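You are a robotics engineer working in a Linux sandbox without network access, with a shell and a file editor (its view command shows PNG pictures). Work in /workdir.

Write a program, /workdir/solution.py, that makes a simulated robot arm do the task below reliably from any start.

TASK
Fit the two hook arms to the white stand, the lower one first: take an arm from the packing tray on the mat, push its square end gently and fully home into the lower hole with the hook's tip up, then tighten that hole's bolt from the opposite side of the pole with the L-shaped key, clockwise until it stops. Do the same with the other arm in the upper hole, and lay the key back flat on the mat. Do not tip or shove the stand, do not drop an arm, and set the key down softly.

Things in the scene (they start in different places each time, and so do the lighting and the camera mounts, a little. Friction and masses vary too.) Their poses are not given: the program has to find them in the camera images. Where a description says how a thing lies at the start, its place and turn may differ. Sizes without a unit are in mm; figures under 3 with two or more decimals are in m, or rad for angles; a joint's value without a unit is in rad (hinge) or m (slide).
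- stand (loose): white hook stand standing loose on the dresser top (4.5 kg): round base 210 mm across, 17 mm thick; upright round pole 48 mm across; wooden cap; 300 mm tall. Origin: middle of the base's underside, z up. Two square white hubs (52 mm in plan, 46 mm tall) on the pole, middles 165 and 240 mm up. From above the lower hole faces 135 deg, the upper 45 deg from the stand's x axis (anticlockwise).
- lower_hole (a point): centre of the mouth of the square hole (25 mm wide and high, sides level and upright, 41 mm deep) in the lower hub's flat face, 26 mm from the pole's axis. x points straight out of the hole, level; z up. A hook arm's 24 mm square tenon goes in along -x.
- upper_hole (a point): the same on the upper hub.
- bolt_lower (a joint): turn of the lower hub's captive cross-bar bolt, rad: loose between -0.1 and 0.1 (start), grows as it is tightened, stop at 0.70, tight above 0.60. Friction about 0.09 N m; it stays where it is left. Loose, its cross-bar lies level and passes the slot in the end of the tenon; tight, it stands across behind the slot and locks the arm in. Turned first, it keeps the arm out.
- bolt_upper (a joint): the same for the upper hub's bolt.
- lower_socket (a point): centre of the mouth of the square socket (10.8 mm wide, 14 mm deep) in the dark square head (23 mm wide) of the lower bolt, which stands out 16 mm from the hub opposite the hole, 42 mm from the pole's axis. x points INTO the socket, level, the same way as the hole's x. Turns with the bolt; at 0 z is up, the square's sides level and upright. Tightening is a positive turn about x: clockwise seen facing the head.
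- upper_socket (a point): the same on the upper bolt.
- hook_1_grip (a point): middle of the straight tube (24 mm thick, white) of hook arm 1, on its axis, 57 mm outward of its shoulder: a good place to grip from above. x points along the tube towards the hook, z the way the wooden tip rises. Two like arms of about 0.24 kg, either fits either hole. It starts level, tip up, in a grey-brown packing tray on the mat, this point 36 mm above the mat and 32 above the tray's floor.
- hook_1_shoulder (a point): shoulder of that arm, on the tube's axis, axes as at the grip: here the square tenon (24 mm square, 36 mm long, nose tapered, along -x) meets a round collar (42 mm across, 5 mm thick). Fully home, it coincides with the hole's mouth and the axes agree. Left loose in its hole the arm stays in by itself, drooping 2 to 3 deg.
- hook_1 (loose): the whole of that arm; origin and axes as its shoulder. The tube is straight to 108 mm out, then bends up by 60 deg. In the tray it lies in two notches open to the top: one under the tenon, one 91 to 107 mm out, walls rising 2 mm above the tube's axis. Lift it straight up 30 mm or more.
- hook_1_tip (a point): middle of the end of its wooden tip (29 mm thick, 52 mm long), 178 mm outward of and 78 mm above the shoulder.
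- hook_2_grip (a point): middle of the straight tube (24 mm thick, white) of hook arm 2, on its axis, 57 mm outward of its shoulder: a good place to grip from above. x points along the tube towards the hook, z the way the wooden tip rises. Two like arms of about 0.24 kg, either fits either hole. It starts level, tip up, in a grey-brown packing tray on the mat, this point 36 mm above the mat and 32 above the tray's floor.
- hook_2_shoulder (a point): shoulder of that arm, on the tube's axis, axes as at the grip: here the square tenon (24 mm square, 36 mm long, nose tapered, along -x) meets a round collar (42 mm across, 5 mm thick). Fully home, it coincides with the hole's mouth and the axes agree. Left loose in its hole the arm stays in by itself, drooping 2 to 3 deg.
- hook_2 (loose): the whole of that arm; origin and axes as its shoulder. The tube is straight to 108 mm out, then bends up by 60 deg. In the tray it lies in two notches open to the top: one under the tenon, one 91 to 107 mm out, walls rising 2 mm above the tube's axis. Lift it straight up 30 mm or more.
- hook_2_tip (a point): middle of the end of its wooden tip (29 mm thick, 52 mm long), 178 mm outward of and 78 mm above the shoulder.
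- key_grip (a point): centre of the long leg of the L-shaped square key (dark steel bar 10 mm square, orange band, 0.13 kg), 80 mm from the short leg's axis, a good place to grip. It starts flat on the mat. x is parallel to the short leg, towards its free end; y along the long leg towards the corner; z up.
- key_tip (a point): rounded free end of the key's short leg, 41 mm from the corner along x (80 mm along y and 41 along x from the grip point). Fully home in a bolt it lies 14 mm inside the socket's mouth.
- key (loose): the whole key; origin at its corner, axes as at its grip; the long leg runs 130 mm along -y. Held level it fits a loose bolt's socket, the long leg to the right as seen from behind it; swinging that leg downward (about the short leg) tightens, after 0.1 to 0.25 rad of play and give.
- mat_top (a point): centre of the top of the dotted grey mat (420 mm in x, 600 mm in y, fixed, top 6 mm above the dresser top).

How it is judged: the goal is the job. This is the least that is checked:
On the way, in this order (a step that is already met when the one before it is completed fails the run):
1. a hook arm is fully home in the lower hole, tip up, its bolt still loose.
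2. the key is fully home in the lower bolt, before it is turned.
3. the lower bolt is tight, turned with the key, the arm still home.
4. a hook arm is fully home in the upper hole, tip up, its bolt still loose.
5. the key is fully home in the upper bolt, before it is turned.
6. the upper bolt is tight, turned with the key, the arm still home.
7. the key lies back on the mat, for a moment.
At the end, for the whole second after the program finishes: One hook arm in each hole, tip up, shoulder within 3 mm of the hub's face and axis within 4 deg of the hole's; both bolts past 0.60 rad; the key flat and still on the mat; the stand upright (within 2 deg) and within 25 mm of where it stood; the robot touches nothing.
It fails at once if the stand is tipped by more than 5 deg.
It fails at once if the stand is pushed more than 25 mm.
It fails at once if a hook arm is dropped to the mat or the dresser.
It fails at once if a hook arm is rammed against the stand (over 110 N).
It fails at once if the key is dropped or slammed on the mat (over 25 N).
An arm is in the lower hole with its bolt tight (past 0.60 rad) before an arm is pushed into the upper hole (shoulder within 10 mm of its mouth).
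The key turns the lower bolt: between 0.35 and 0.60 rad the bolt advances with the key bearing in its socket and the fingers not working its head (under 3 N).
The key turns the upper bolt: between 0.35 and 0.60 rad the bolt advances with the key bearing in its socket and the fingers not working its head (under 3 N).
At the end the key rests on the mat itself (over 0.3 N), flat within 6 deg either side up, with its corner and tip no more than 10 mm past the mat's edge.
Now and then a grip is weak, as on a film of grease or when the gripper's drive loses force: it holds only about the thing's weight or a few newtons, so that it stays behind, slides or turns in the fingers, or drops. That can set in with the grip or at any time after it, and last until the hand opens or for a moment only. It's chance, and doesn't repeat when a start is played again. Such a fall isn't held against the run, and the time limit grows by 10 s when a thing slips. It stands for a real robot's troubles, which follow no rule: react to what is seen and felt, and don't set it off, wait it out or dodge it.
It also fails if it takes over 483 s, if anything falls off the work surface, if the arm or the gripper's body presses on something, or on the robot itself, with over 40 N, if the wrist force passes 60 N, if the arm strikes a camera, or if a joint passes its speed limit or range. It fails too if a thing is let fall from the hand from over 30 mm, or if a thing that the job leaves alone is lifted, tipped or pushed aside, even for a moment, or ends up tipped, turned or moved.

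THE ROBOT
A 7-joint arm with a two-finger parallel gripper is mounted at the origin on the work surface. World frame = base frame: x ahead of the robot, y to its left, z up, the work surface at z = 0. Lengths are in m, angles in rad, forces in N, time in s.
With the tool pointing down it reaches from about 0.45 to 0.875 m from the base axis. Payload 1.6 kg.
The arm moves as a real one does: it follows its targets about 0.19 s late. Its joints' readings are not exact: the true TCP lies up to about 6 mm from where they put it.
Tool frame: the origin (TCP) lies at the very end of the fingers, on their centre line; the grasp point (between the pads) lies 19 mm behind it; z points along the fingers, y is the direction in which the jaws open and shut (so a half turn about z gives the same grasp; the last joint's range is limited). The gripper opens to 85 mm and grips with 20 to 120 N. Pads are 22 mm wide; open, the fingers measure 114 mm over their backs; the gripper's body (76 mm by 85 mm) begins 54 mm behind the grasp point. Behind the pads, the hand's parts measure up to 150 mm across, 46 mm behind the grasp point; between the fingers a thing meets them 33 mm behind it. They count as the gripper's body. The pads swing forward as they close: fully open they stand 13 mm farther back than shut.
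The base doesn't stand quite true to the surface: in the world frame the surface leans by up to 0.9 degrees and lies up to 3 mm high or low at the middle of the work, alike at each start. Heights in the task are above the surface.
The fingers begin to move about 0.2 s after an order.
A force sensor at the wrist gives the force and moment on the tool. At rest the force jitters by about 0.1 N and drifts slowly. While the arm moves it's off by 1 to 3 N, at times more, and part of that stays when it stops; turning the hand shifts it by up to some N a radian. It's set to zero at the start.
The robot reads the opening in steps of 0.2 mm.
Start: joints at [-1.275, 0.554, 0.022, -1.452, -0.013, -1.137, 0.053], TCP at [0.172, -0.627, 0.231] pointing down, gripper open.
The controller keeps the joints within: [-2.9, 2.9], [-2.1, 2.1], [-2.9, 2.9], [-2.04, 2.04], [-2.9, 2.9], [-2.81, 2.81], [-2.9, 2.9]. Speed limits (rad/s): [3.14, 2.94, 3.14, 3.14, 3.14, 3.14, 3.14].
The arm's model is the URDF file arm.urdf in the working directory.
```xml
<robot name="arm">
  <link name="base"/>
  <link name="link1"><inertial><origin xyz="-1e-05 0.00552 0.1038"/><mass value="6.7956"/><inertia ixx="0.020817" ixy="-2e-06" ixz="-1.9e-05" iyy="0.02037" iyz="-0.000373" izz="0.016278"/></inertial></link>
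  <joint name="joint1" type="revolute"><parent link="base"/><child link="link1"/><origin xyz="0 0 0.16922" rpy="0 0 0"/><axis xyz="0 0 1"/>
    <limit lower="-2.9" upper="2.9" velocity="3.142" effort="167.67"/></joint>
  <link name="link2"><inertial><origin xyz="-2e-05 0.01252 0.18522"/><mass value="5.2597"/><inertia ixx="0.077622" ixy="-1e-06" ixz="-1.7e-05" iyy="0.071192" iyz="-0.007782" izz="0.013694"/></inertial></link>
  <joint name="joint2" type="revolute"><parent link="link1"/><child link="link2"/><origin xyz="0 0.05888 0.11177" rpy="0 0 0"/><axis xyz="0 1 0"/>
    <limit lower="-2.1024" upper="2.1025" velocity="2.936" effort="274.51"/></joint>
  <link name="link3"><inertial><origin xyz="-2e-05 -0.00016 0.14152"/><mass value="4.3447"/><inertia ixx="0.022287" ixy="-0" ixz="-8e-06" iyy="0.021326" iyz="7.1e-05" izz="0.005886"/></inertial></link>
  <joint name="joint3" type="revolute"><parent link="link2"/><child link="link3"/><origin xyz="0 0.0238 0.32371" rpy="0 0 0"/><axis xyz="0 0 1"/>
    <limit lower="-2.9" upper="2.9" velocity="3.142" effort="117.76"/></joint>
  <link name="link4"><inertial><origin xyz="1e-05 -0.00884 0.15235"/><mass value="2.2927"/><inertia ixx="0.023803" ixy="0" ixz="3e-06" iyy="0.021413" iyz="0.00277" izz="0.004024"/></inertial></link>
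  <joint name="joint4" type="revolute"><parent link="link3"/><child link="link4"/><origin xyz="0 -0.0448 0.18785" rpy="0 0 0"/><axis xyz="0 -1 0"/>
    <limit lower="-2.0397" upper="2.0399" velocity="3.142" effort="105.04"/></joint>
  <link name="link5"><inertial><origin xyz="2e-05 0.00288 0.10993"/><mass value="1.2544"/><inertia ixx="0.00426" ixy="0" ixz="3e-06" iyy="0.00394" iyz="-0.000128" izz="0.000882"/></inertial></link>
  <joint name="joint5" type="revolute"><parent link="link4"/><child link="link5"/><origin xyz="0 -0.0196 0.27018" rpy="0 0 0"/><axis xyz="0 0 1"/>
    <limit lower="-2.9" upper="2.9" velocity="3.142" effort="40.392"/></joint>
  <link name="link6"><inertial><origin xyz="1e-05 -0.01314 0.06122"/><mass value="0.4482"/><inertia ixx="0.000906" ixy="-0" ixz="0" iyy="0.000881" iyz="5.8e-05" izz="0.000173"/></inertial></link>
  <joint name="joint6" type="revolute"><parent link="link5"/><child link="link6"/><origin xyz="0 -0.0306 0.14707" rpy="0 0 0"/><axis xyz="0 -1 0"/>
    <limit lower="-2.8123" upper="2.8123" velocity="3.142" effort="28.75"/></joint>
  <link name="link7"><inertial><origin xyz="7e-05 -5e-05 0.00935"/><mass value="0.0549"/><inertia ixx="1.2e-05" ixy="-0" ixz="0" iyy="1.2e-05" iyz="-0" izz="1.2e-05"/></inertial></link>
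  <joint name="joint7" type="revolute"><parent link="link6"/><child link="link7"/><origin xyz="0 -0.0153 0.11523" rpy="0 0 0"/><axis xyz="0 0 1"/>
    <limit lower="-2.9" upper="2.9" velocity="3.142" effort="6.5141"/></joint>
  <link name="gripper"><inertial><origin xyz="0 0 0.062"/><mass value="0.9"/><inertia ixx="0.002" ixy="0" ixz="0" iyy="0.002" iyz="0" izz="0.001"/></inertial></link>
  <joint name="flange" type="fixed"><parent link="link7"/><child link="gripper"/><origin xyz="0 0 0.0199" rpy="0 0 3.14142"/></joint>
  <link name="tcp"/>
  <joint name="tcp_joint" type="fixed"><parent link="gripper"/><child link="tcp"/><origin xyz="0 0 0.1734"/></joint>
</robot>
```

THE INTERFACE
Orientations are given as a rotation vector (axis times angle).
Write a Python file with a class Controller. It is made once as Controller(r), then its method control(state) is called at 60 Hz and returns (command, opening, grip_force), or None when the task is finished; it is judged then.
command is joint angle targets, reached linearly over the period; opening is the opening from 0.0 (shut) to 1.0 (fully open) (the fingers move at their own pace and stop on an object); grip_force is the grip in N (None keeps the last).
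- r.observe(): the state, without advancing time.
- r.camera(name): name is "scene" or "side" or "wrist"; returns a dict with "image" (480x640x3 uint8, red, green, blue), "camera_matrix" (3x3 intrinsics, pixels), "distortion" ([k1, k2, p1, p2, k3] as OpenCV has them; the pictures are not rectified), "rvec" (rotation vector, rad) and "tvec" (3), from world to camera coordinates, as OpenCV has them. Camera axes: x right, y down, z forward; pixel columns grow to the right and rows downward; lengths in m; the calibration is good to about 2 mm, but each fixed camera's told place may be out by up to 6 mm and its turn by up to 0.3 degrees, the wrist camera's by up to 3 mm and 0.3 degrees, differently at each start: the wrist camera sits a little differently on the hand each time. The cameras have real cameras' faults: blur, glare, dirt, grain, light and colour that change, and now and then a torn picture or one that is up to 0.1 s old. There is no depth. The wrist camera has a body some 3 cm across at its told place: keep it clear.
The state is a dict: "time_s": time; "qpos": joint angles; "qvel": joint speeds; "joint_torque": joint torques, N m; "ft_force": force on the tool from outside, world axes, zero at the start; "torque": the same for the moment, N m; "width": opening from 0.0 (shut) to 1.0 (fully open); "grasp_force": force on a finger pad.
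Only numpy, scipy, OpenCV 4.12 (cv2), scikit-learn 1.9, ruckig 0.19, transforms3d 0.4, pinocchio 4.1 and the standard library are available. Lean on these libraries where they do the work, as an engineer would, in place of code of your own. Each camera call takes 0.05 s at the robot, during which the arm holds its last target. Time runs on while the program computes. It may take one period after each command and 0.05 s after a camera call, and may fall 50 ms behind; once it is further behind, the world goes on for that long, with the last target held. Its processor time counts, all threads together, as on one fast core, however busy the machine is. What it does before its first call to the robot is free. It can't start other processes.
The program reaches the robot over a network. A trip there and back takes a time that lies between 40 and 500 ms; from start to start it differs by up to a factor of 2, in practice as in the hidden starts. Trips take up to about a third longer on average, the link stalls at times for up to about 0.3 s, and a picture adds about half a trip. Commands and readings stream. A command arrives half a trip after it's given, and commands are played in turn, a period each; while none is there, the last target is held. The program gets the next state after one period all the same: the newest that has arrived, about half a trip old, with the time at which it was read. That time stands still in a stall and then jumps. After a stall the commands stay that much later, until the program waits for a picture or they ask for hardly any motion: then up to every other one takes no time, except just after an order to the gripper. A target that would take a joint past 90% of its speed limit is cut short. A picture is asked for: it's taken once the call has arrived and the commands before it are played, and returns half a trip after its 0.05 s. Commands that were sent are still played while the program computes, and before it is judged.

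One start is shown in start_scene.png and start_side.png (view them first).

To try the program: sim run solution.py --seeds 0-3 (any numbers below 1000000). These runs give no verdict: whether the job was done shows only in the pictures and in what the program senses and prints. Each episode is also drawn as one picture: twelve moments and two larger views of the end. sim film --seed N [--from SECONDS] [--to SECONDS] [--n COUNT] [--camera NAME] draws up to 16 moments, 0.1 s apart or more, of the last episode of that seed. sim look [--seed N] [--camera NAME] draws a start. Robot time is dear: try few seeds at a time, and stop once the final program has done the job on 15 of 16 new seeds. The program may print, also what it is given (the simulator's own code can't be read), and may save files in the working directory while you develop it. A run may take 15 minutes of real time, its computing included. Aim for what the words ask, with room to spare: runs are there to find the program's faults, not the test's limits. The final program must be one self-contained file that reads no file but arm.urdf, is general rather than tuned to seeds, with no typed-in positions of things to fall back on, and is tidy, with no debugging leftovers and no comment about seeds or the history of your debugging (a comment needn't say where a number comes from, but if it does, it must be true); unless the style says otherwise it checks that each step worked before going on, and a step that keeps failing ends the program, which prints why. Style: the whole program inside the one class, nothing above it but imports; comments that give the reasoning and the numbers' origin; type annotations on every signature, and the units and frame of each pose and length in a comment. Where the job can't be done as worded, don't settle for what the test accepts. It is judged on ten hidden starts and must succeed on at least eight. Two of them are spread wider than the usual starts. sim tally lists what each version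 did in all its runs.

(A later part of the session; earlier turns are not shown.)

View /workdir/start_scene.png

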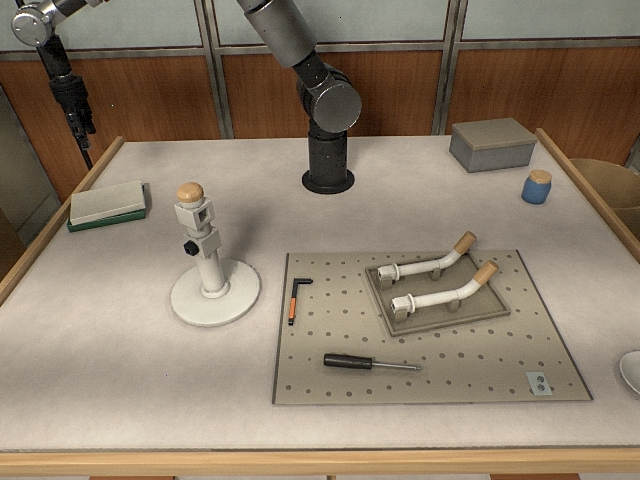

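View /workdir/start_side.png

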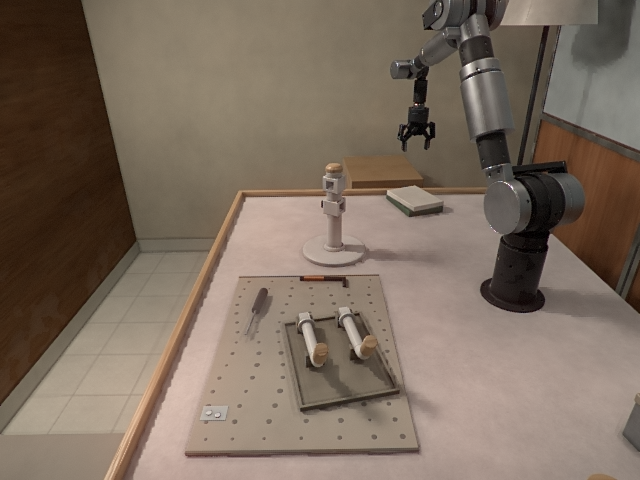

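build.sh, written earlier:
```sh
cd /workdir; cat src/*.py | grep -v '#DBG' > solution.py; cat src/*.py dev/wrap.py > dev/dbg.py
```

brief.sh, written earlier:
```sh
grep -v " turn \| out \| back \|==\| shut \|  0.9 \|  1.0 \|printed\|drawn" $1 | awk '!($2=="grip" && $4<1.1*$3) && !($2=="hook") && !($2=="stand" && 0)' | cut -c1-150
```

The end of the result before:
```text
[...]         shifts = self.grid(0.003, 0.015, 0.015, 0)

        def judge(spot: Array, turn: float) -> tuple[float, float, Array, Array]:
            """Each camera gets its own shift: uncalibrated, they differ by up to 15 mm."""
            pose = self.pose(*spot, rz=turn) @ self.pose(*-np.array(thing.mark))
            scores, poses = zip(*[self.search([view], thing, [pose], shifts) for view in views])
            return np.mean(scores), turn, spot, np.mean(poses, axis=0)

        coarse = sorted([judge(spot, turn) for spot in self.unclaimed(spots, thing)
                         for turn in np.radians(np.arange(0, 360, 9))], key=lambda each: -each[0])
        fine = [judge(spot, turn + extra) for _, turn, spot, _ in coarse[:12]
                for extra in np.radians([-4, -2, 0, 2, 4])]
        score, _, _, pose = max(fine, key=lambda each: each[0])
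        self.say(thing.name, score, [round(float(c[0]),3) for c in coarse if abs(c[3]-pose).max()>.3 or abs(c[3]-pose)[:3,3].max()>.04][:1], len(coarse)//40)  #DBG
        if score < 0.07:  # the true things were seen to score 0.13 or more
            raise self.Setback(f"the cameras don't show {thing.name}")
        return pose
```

```bash
cd /workdir && awk '/def tighten/,/def pressed/' src/05_job.py; cat dev/drop.py; cat dev/mock.py; cat build.sh brief.sh
```

```text
    def tighten(self, level: int) -> Generator:
        """Seat the key in the bolt, turn it to the stop, draw it out, and see that it is tight."""
        if self.held and (self.slipped or self.weak()):
            yield from self.put_back()
        if self.key.moved:
            yield from self.find_again(self.key)
        if self.bolts[level] is None:
            yield from self.check_bolt(level)
        if self.bolts[level] >= self.TIGHT:
            return
        if not self.held:
            yield from self.take(self.key, self.swings(level))
        _, home, *_ = yield from self.present(self.swings(level))
        if self.weak():
            raise self.Setback("the grip on the key has gone weak")
        stops = (12, 9.5, 7, 3, 0, -1, -1.7, -2.4, -3.2)  # mm short of home
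        short, aim = yield from self.push(home, stops)
        seated = -0.003 < short < 0.001
        if seated:
            self.bolts[level] = None
            aim = yield from self.turn_bolt(level, aim)
        plug = self.grip @ self.key.plug
        for back in (0.004, 0.006):
            aim = self.nudged(aim, self.give(self.felt(aim)) - [back, 0, 0, 0, 0, 0])
            yield from self.glide(aim, 0.02, plug)
            self.say('out', self.felt(aim))  #DBG
        yield from self.glide(aim @ self.pose(-0.026), 0.05, plug)
        self.check_grip()
        yield from self.check_bolt(level)
        if self.bolts[level] < self.TIGHT:
            self.slipped = True
            raise self.Setback(f"the bolt stands at {self.bolts[level]:.2f} rad" if seated
                               else "the key would not seat in the bolt")

    def turn_bolt(self, level: int, aim: Array) -> Generator:
        """Turn the seated key against the bolt's stop, then back into its play.

        aim is the target of the key's plug (world frame, m); the new one is returned.
        """
        plug = self.grip @ self.key.plug
        up = self.socket(level)[:3, :3].T @ aim[:3, 2]
        # The key's turn (rad), less whole quarters, which a square doesn't notice.
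        turn, torque = (np.arctan2(-up[1], up[2]) + 0.4) % (np.pi / 2) - 0.4, 0.0
        aim = aim @ self.pose(-0.0004)  # eases the seating push
        # The stop comes at 0.70 rad plus up to 0.25 of play and give. It feels soft, so the key
        # goes on to 1.0 rad unless it meets 0.3 N m, some three times the bolt's friction.
        while turn < 0.99 and (turn < 0.75 or torque < 0.3):
            load = self.felt(aim)
            step = self.give(load + [2.0, 0, 0, 0, 0, 0], axial=True)  # 2 N keeps it seated
            step[3] = min(0.28, 0.8 - turn) if turn < 0.79 else 0.1
            aim, turn = self.nudged(aim, step), turn + step[3]
            yield from self.glide(aim, 0.08, plug)
            torque = -self.felt(aim)[3]
            self.say('turn', turn, self.felt(aim), round(self.states[-1]['grasp_force']))  #DBG
        aim = aim @ self.pose(rx=0.72 - turn)
        yield from self.glide(aim, 0.08, plug)
        self.say('back', self.felt(aim))  #DBG
        return aim

    def return_key(self) -> Generator:
        """Lay the key where it first lay, and see that it lies there."""
        if self.key.moved:
            yield from self.find_again(self.key)
        now, then = [self.mapped(pose, self.key.middle) for pose in (self.key.pose, self.key.place)]
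        astray = np.linalg.norm(now - then) > 0.01 or self.flat(self.key, self.key.pose) is None
        if astray and not self.held:
            yield from self.take(self.key, [[place] for place in self.key_places()])
        if self.held:
            yield from self.put_back()
        if self.flat(self.key, self.key.pose) is None:
            raise self.Setback("the key does not lie flat")

    def key_places(self) -> list[Array]:
        """Poses (world frame, m) on the patch where the key first lay, the same side up as now."""
        # A key that hangs from the fingers counts as lying the way it was picked up.
        over = (self.key.rest if self.held else self.key.pose)[2, 2] < 0
        middle = self.pose(*self.key.middle)
        return [self.key.place @ middle @ self.pose(ry=np.pi * over, rz=turn)
                @ np.linalg.inv(middle) for turn in (0, np.pi)]

    # ------------------------------------------------------------------ handling

    def grasps(self, thing: Record) -> list[Array]:
        """Tool poses (thing's frame, m) that grip its bar from above, the plainest first."""
        up = (thing.pose @ thing.bar)[2, :3]
        roll = np.arctan2(-up[1], up[2])
        if thing is self.key:
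            # Flat on its sides, as near its centre of weight as lets the hand pass the hub.
            roll, rolls, places = np.pi * round(roll / np.pi), [0], (0.066, 0.08, 0.1, 0.118, 0.045)
        else:
            rolls, places = (0, -0.3, 0.3), (0.057, 0.07, 0.045)
        # Place along the bar (m), lean about it, pitch along it, and the camera's side (rad).
        options = list(product(places, rolls, self.grid(0.125, 0.75)[:, 0], (0, np.pi)))
        options.sort(key=lambda o: 12 * abs(o[0] - places[0]) + abs(o[1]) + abs(o[2]) + o[3] / 9)
        # From the bar's axis to what is under it (m); an arm on its side rests on collar and bend.
        room = 0.005 if thing is self.key else 0.032 if up[2] > 0.9 else 0.016
        grasps = []
        for place, lean, pitch, flip in options:
            # The fingers end up to 17 mm past the bar's axis, with their lowest corner (11 mm
            # along, 27 mm aside when open) 1.3 mm above the support.
            spare = room - 0.0013 - 0.011 * abs(np.sin(pitch)) - 0.027 * abs(np.sin(lean))
            grasps.append(thing.bar @ self.pose(place, rx=roll + lean) @ self.pose(ry=pitch)
                          @ self.pose(z=-min(0.017, spare / np.cos(pitch)), rx=np.pi, rz=flip))
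        return grasps

    def reach(self, grip: Array, poses: Sequence[Array], thing: Record | None = None,
              spread: float = 0.0) -> list[Array] | None:
        """Joints that bring a thing, held as grip (tool frame), to these poses (world frame, m)
        with the hand, spread (m) wider than the thing, clear of all else."""
        thing = thing or self.held
        return self.postures([pose @ np.linalg.inv(grip) for pose in poses], lambda path:
                             self.clearance(path, thing.thickness + spread, thing) > 0.002)

    def lift(self, thing: Record, pose: Array) -> Array:
        """The shift (world frame, m) that frees a thing gripped at this pose."""
        if pose[2, 3] < 0.12:
            return np.array([0, 0, 0.06])
        # Up at a hub: the key is drawn out of its bolt, an arm stays to be pushed on.
        return -0.04 * pose[:3, 0] * (thing is self.key)

    def approach(self, thing: Record, pose: Array, grasp: Array) -> list[Array] | None:
        """Joints to come in from 60 mm, grip and lift a thing at this pose (world frame, m),
        with the tool at grasp (thing's frame, m)."""
        shifts = (-0.06 * (pose @ grasp)[:3, 2], (0, 0, 0), self.lift(thing, pose))
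        return self.reach(np.linalg.inv(grasp), [self.pose(*shift) @ pose for shift in shifts],
                          thing, self.SPREAD)

    def take(self, thing: Record, plans: Sequence[list[Array]]) -> Generator:
        """Pick the thing up so that it can follow one of the plans (see present)."""
        grasps, useful = self.grasps(thing), []
        for grasp in grasps:
            # A plan that would point the fingers up needs no closer look.
            if any((poses[0] @ grasp)[2, 2] < 0.5 and self.reach(np.linalg.inv(grasp), poses, thing)
                   for poses in plans):
                if self.approach(thing, thing.pose, grasp):
                    return (yield from self.pick(thing, grasp))
                useful.append(grasp)
        # No useful grip can be had where it lies, so first move it to bare table.
        local = np.linalg.inv(self.table) @ thing.pose
        bottom = min(self.mapped(local, ball[:3])[2] - ball[3] for ball in self.balls(thing))
        lie = self.pose(*-self.mapped(local, thing.middle)[:2], -bottom) @ local
        first = next((grasp for grasp in grasps if self.approach(thing, thing.pose, grasp)), None)
        for spot, turn in product(self.bare_spots() if first is not None else [], range(6)):
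            place = self.table @ self.pose(*spot, rz=turn) @ lie
            if all(any(self.approach(thing, place, grasp) for grasp in some)
                   for some in ([first], useful[:3])):
                yield from self.pick(thing, first)
                yield from self.set_down([place], 0.004)
                return (yield from self.take(thing, plans))
        thing.moved = True
        raise self.Setback(f"{thing.name} lies where no useful grip can reach it")

    def pick(self, thing: Record, grasp: Array) -> Generator:
        """Grip the thing with the tool at grasp (thing's frame, m) and lift it."""
        tool, away = thing.pose @ grasp, self.lift(thing, thing.pose)
        path = self.approach(thing, thing.pose, grasp)
        self.opening = (thing.thickness + self.SPREAD) / self.STROKE
        yield from self.travel(path[0])
        if self.support(self.look("wrist"), thing, thing.pose, 4) < self.SEEN:
            thing.moved = True
            raise self.Setback(f"{thing.name} is not where it was")
        # What is under a thing that lies askew is unknown, so the last of the way (m) is felt.
        askew = self.flat(thing, thing.pose) is None
        for above in (0.01, 0.003, 0.002, 0.001, 0) if askew else (0.001, 0):
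            yield from self.glide(tool @ self.pose(z=-above))
            if np.linalg.norm(self.felt(tool)[:3]) > 5:
                thing.moved = True
                yield from self.glide(tool @ self.pose(z=-0.06))
                raise self.Setback(f"the fingers met something on the way to {thing.name}")
        yield from self.set_gap(0)
        self.say('shut', self.show(grasp), self.felt(tool), self.gap()*1e3, self.states[-1]['grasp_force'])  #DBG
        self.held, self.slipped, thing.rest = thing, False, thing.pose
        self.grip = np.linalg.inv(self.tool_now()) @ thing.pose
        self.tare[2] -= thing.weight
        if self.weak() or abs(self.gap() - thing.thickness) > 0.004:
            yield from self.let_go()
            yield from self.measure(thing, self.look("wrist"), [1.3])
            raise self.Setback(f"the grip on {thing.name} is not sound")
        yield from self.glide(self.pose(*away / 20) @ tool, rest=False)
        self.grip_force = self.FIRM_GRIP
        yield from self.glide(self.pose(*away) @ tool)

    def weak(self) -> bool:
        """Whether the pads press with well under the force ordered."""
        return np.mean([state["grasp_force"] for state in self.states]) < 0.7 * self.grip_force

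    def let_go(self) -> Generator:
        """Open the fingers and draw them back."""
        thing, self.held, self.grip_force = self.held, None, self.LIGHT_GRIP
        yield from self.set_gap(thing.thickness + self.SPREAD)
        yield from self.back_off()

    def back_off(self) -> Generator:
        """Draw the hand straight back by 60 mm, or as far as the joints allow."""
        for distance in (0.06, 0.045, 0.03):
            goal = self.tool_pose(self.joints) @ self.pose(z=-distance)
            if self.margin(self.joints_for(goal, self.joints)) > 0.01:
                return (yield from self.glide(goal, 0.15))

    def present(self, plans: Sequence[list[Array]]) -> Generator:
        """Carry the held thing to the start of the first plan in reach, allowing for slips.

        A plan is a run of the thing's poses (world frame, m); the one chosen is returned.
        """
        for _ in range(3):
            for poses in plans:
                if path := self.reach(self.grip, poses):
                    yield from self.travel(path[0])
                    if not self.check_grip():
                        return poses
                    break
        self.slipped = True
        raise self.Setback(f"{self.held.name} has slipped too much in the fingers")

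    def put_back(self) -> Generator:
        """Set the held thing down where it first lay."""
        places = self.key_places() if self.held is self.key else [self.held.place]
        yield from self.set_down(places, 0.0035 if self.slipped else 0.001)

    def set_down(self, places: Sequence[Array], height: float) -> Generator:
        """Lower the held thing to one of the places (world frame, m), by feel from height (m)
        above it, and see where it came to lie."""
        thing, expected, pivots = self.held, self.grip, [np.eye(4)]
        if thing is self.key and self.slipped:
            # If the key has swung in the fingers, the hand leans up to 0.3 rad and the rest is
            # made up by pivoting the key on its lower end.
            side = np.sign(places[0][2, 2])
            lean = np.arctan2(self.grip[2, 1], -side * self.grip[2, 2])
            slope = lean - np.clip(lean, -0.3, 0.3)
            end = self.pose(y=0.0 if slope > 0 else -0.125)
            pivots = [end @ self.pose(rx=-side * each) @ np.linalg.inv(end)
                      for each in np.linspace(slope, 0, 1 + int(np.ceil(abs(slope) / 0.2)))]
        poses = yield from self.present([[self.pose(z=0.05) @ place @ pivots[0], place @ pivots[0]]
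                                         for place in places])
        if len(pivots) > 1 and np.linalg.norm(self.between(expected, self.grip)[3:]) > 0.1:
            raise self.Setback(f"{thing.name} has turned further in the fingers")
        place = poses[-1] @ np.linalg.inv(pivots[0])
        tool = poses[-1] @ np.linalg.inv(self.grip)
        if len(pivots) > 1:
            height += 0.002  # the edge of a sloping bar reaches this much lower
        yield from self.glide(self.pose(z=height) @ tool)
        self.grip_force = self.LIGHT_GRIP
        for pivot in pivots[1:]:
            tool[:3, 3] = (place @ pivot @ np.linalg.inv(self.grip))[:3, 3]
            if (yield from self.pressed(self.pose(z=height) @ tool)) > 10:
                height += 0.002
            self.say('pivot', self.felt(self.table)[:3])  #DBG
        # Hand on mat is 20 N/mm stiff (measured): a 0.5 mm step stays well under the 25 N limit.
        while (yield from self.pressed(self.pose(z=height) @ tool)) < 2.0:
            height -= 0.0005
            if height < -0.008:
                yield from self.back_off()
                raise self.Setback(f"nothing is felt under {thing.name}")
        self.say('down', height*1e3, self.felt(self.table)[:3])  #DBG
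        yield from self.let_go()
        thing.pose = place
        yield from self.measure(thing, self.look("wrist"), [1.3])

    def pressed(self, tool: Array) -> Generator:

Logged=Controller
class Controller(Logged):
    """Test only: lets things swing in the fingers, and ends the first push short."""
    n=0; pushes=0
    def loosen(s,thing,gap,step):
        while 1:
            s.opening=gap/.085; gap+=step
            yield from s.settle()
            u=s.support(s.look('wrist'),thing,thing.pose,3); s.say('loosen',gap*1e3,s.states[-1]['grasp_force'],u)
            if u<.3 or s.states[-1]['grasp_force']<1: break
        yield from s.set_gap(0)
    def grasps(s,thing):
        g=super().grasps(thing)
        return [s.pose(y=-.03)@g[0]] if thing is s.key and s.n==0 else g
    def pick(s,thing,grasp):
        yield from super().pick(thing,grasp)
        if thing is s.key and s.n==0:
            s.n=1; yield from s.glide(s.pose(z=.08)@s.tool_now()); yield from s.loosen(thing,.0090,.00012)
    def push(s,home,stops):
        s.pushes+=1
        if s.pushes==1: stops=stops[:6]
        if s.pushes==3: home=home@s.pose(0,.003,-.003)
        if s.held is not s.key and home[2,3]>.2 and s.pushes<6: home=home@s.pose(0,.003,.001)
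        return super().push(home,stops)
from util import *
class M(Controller):
    drop=None
    def say(s,*a): pass
    def look(s,*n):
        s.t+=.6*len(n); return [Record(joints=s.joints,name='wrist',told=s.tool_pose(s.joints)@MOUNT) for _ in n]
    def find(s,v,t): return t.true
    def calibrate(s,v): pass
    def locate(s,v,t,g,*a): return g
    def fit(s,v,t,g,*a): return g
    def support(s,*a): return 1
    def search(s,v,t,p,sh): return 1,list(p)[0]
    def check_grip(s): return False
    def find_again(s,t): raise s.Setback('again')
    def tumble(s,v,t,p): return 1,p
    def bare_spots(s): print('BARE',end=' '); return [np.array(p) for p in [(.74,-.3,0),(.5,-.55,0),(.6,-.52,0)] if np.linalg.norm(p-s.stand.pose[:3,3])>.22]
    def weak(s): return False
    def read_bolt(s,v,l,lo,hi): s.bolts[l]=.7 if hi>.5 else -.1; s.stand.shape=s.stand_shape(s.bolts)
    def felt(s,f): return np.zeros(6)
    def pressed(s,t):
        yield from s.glide(t); return 3
    def push(s,home,stops): return (yield from super().push(home,[x for x in stops if x>=0]))
    def gap(s): return max(s.opening*.085,(s.held or s.want).thickness if s.opening==0 else 0)
    def take(s,t,*a,**k): s.want=t; return super().take(t,*a,**k)
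    def go(s):
        q=np.array([-1.275,.554,.022,-1.452,-.013,-1.137,.053]); s.t=0; vm=0
        while 1:
            s.t+=1/60; o=Base.control(s,dict(time_s=s.t,qpos=q,width=s.opening,grasp_force=0,ft_force=np.zeros(3),torque=np.zeros(3)))
            if o is None: return s.t,vm
            vm=max(vm,abs(o[0]-q).max()*60); q=o[0]
MOUNT=np.array([[0,-.9483,-.3175,.082],[1,0,0,.005],[0,-.3175,.9483,-.143],[0,0,0,1]])
def make(i,C=M):
    g=np.random.default_rng(i); s=C(None); u=g.uniform; s.g=g
    s.stand.true=s.pose(u(.45,.62),u(-.36,-.23),rz=np.radians(u(-24,20)))
    T=s.pose(u(.47,.59),u(.12,.26),.042,rz=np.radians(u(55,125)))
    for h,y in zip(s.hooks,g.permutation([-.05,.05])): h.true=T@s.pose(y=y)
    s.key.true=s.pose(u(.48,.64),u(-.07,.06),.011,rz=np.radians(u(60,120)))@s.pose(y=.08)
    return s
if __name__=='__main__':
  for i in range(*map(int,sys.argv[1:])):
    s=make(i); print(i,show(s.stand.true)[[0,1,5]],show(s.key.true@s.pose(y=-.08))[[0,1,5]],end=' '); print('   ',np.array(s.go()),flush=True)
cd /workdir; cat src/*.py | grep -v '#DBG' > solution.py; cat src/*.py dev/wrap.py > dev/dbg.py
cat dev/dbg.py dev/drop.py > dev/dbgdrop.py
grep -v " turn \| out \| back \|==\| shut \|  0.9 \|  1.0 \|printed\|drawn" $1 | awk '!($2=="grip" && $4<1.1*$3) && !($2=="hook") && !($2=="stand" && 0)' | cut -c1-150
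```

```bash
cd /workdir && PYTHONPATH=dev python3 - <<'E'
from ed import F
f=F('src/05_job.py')
f.rep('''        if not self.held:
            yield from self.take(self.key, self.swings(level))
''','''        if not self.held:
            if self.on_edge(self.key):
                yield from self.return_key()
            yield from self.take(self.key, self.swings(level))
''')
f.rep('''where the key first lay, the same side up as now."""''','''where the key first lay, its present side up first."""''')
f.rep('''        return [self.key.place @ middle @ self.pose(ry=np.pi * over, rz=turn)
                @ np.linalg.inv(middle) for turn in (0, np.pi)]
''','''        return [self.key.place @ middle @ self.pose(ry=np.pi * side, rz=turn)
                @ np.linalg.inv(middle) for side, turn in product((over, not over), (0, np.pi))]

    def on_edge(self, thing: Record) -> bool:
        """Whether this is the key, and it stands on its long leg with the short leg up."""
        return thing is self.key and thing.pose[2, 0] > 0.7
''')
f.rep('''the plainest first."""
''','''the plainest first."""
        if self.on_edge(thing):
            # By the short leg at 45 deg, so that the hand leans no more once the key is laid
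            # flat; the fingers' lowest corner is then 1.3 mm above the mat.
            return [self.pose(0.026, rx=side) @ self.pose(z=0.0041, ry=-0.75 * np.pi)
                    @ self.pose(rz=flip) for side, flip in product((0, np.pi), repeat=2)]
''')
f.rep('''        thing.moved = True
        middle = self.mapped(thing.pose, thing.middle)
''','''        may_have_fallen, thing.moved = thing.moved, True
        middle = self.mapped(thing.pose, thing.middle)
''')
f.rep('''        _, guess = self.tumble(views, thing, thing.pose)
''','''        _, guess = self.tumble(views, thing, thing.pose)
        if thing is self.key and may_have_fallen:
            # The long leg looks the same on all four sides; only close views show the short one.
            _, guess = max([self.tumble(views, thing, guess @ self.pose(ry=count * np.pi / 2))
                            for count in range(4)], key=lambda each: each[0])
''')
f.rep('''rolls = (0, np.pi) if thing is self.key''','''rolls = (0, np.pi, np.pi / 2) if thing is self.key''')
f.rep('''# Upright or on either side, and sloping''','''# On any side it can rest on, and sloping''')
E
cat > dev/drop.py <<'E'

Logged=Controller
class Controller(Logged):
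    """Test only: arm put back, key stood on edge, key swung in the fingers."""
    n=0; back=0; edge=0
    def loosen(s,thing,gap,step):
        while gap<.0099:
            s.opening=gap/.085; gap+=step
            yield from s.settle()
            u=s.support(s.look('wrist'),thing,thing.pose,3); s.say('loosen',gap*1e3,s.states[-1]['grasp_force'],u)
            if u<.6 or s.states[-1]['grasp_force']<1: break
        yield from s.set_gap(0)
    def grasps(s,thing):
        g=super().grasps(thing)
        return [s.pose(y=-.03)@g[0]] if thing is s.key and s.n==0 and s.level==1 else g
    def pick(s,thing,grasp):
        yield from super().pick(thing,grasp)
        if thing is s.key and s.n==0 and s.level==1:
            s.n=1; yield from s.loosen(thing,.0092,.0001)
    def tighten(s,level):
        s.level=level
        if not s.edge:
            s.edge=1; k=s.key; flat=k.pose; up=k.place@s.pose(ry=-np.pi/2)
            k.pose=up; gs=s.grasps(k); k.pose=flat
            g=next(g for g in gs if s.approach(k,flat,g) and s.approach(k,up,g))
            yield from s.pick(k,g); yield from s.set_down([up],.001)
            k.pose=flat; k.moved=True
        yield from super().tighten(level)
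    def push(s,home,stops):
        if not s.back:
            s.back=1; s.slipped=True; raise s.Setback('test put back')
        return super().push(home,stops)
E
sh build.sh; awk 'length>100' solution.py; export OMP_NUM_THREADS=1; python3 dev/mock.py 0 12 | grep -c Both
cat > dev/m3.py <<'E'
from mock import *
class E(M):
    e=0
    def tighten(s,l):
        if not s.e: s.e=1; s.key.pose=s.key.place@s.pose(rz=s.g.uniform(-.5,.5))@s.pose(ry=-np.pi/2)
        return super().tighten(l)
for i in range(12): print(make(i,E).go())
E
python3 dev/m3.py
```

```text
        """Poses (world frame, m) on the patch where the key first lay, its present side up first."""
12
Both arms are fitted and bolted, and the key is back on the mat.
(155.7166666666818, np.float64(1.4997818738392477))
Both arms are fitted and bolted, and the key is back on the mat.
(162.01666666668686, np.float64(1.499449613310011))
43 s, tighten: the key lies where no useful grip can reach it; trying again.
45 s, tighten: again; trying again.
45 s, tighten: again; trying again.
45 s, tighten: again; trying again.
Giving up: tighten keeps failing: again.
(45.63333333333215, np.float64(1.4993645207330197))
BARE Both arms are fitted and bolted, and the key is back on the mat.
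(175.96666666669594, np.float64(1.4997576851064909))
Both arms are fitted and bolted, and the key is back on the mat.
(162.36666666668708, np.float64(1.4994976121276982))
40 s, tighten: the key lies where no useful grip can reach it; trying again.
42 s, tighten: again; trying again.
42 s, tighten: again; trying again.
42 s, tighten: again; trying again.
Giving up: tighten keeps failing: again.
(42.48333333333237, np.float64(1.4995030845079071))
Both arms are fitted and bolted, and the key is back on the mat.
(163.16666666668772, np.float64(1.4999586915695318))
Both arms are fitted and bolted, and the key is back on the mat.
(165.93333333335607, np.float64(1.4997513220369463))
Both arms are fitted and bolted, and the key is back on the mat.
(159.46666666668477, np.float64(1.4995166025481677))
Both arms are fitted and bolted, and the key is back on the mat.
(161.30000000001965, np.float64(1.4998679901419831))
Both arms are fitted and bolted, and the key is back on the mat.
(161.31666666668625, np.float64(1.4994948124567298))
44 s, tighten: the key lies where no useful grip can reach it; trying again.
46 s, tighten: again; trying again.
46 s, tighten: again; trying again.
46 s, tighten: again; trying again.
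Giving up: tighten keeps failing: again.
(46.283333333332116, np.float64(1.4978846777425048))
```

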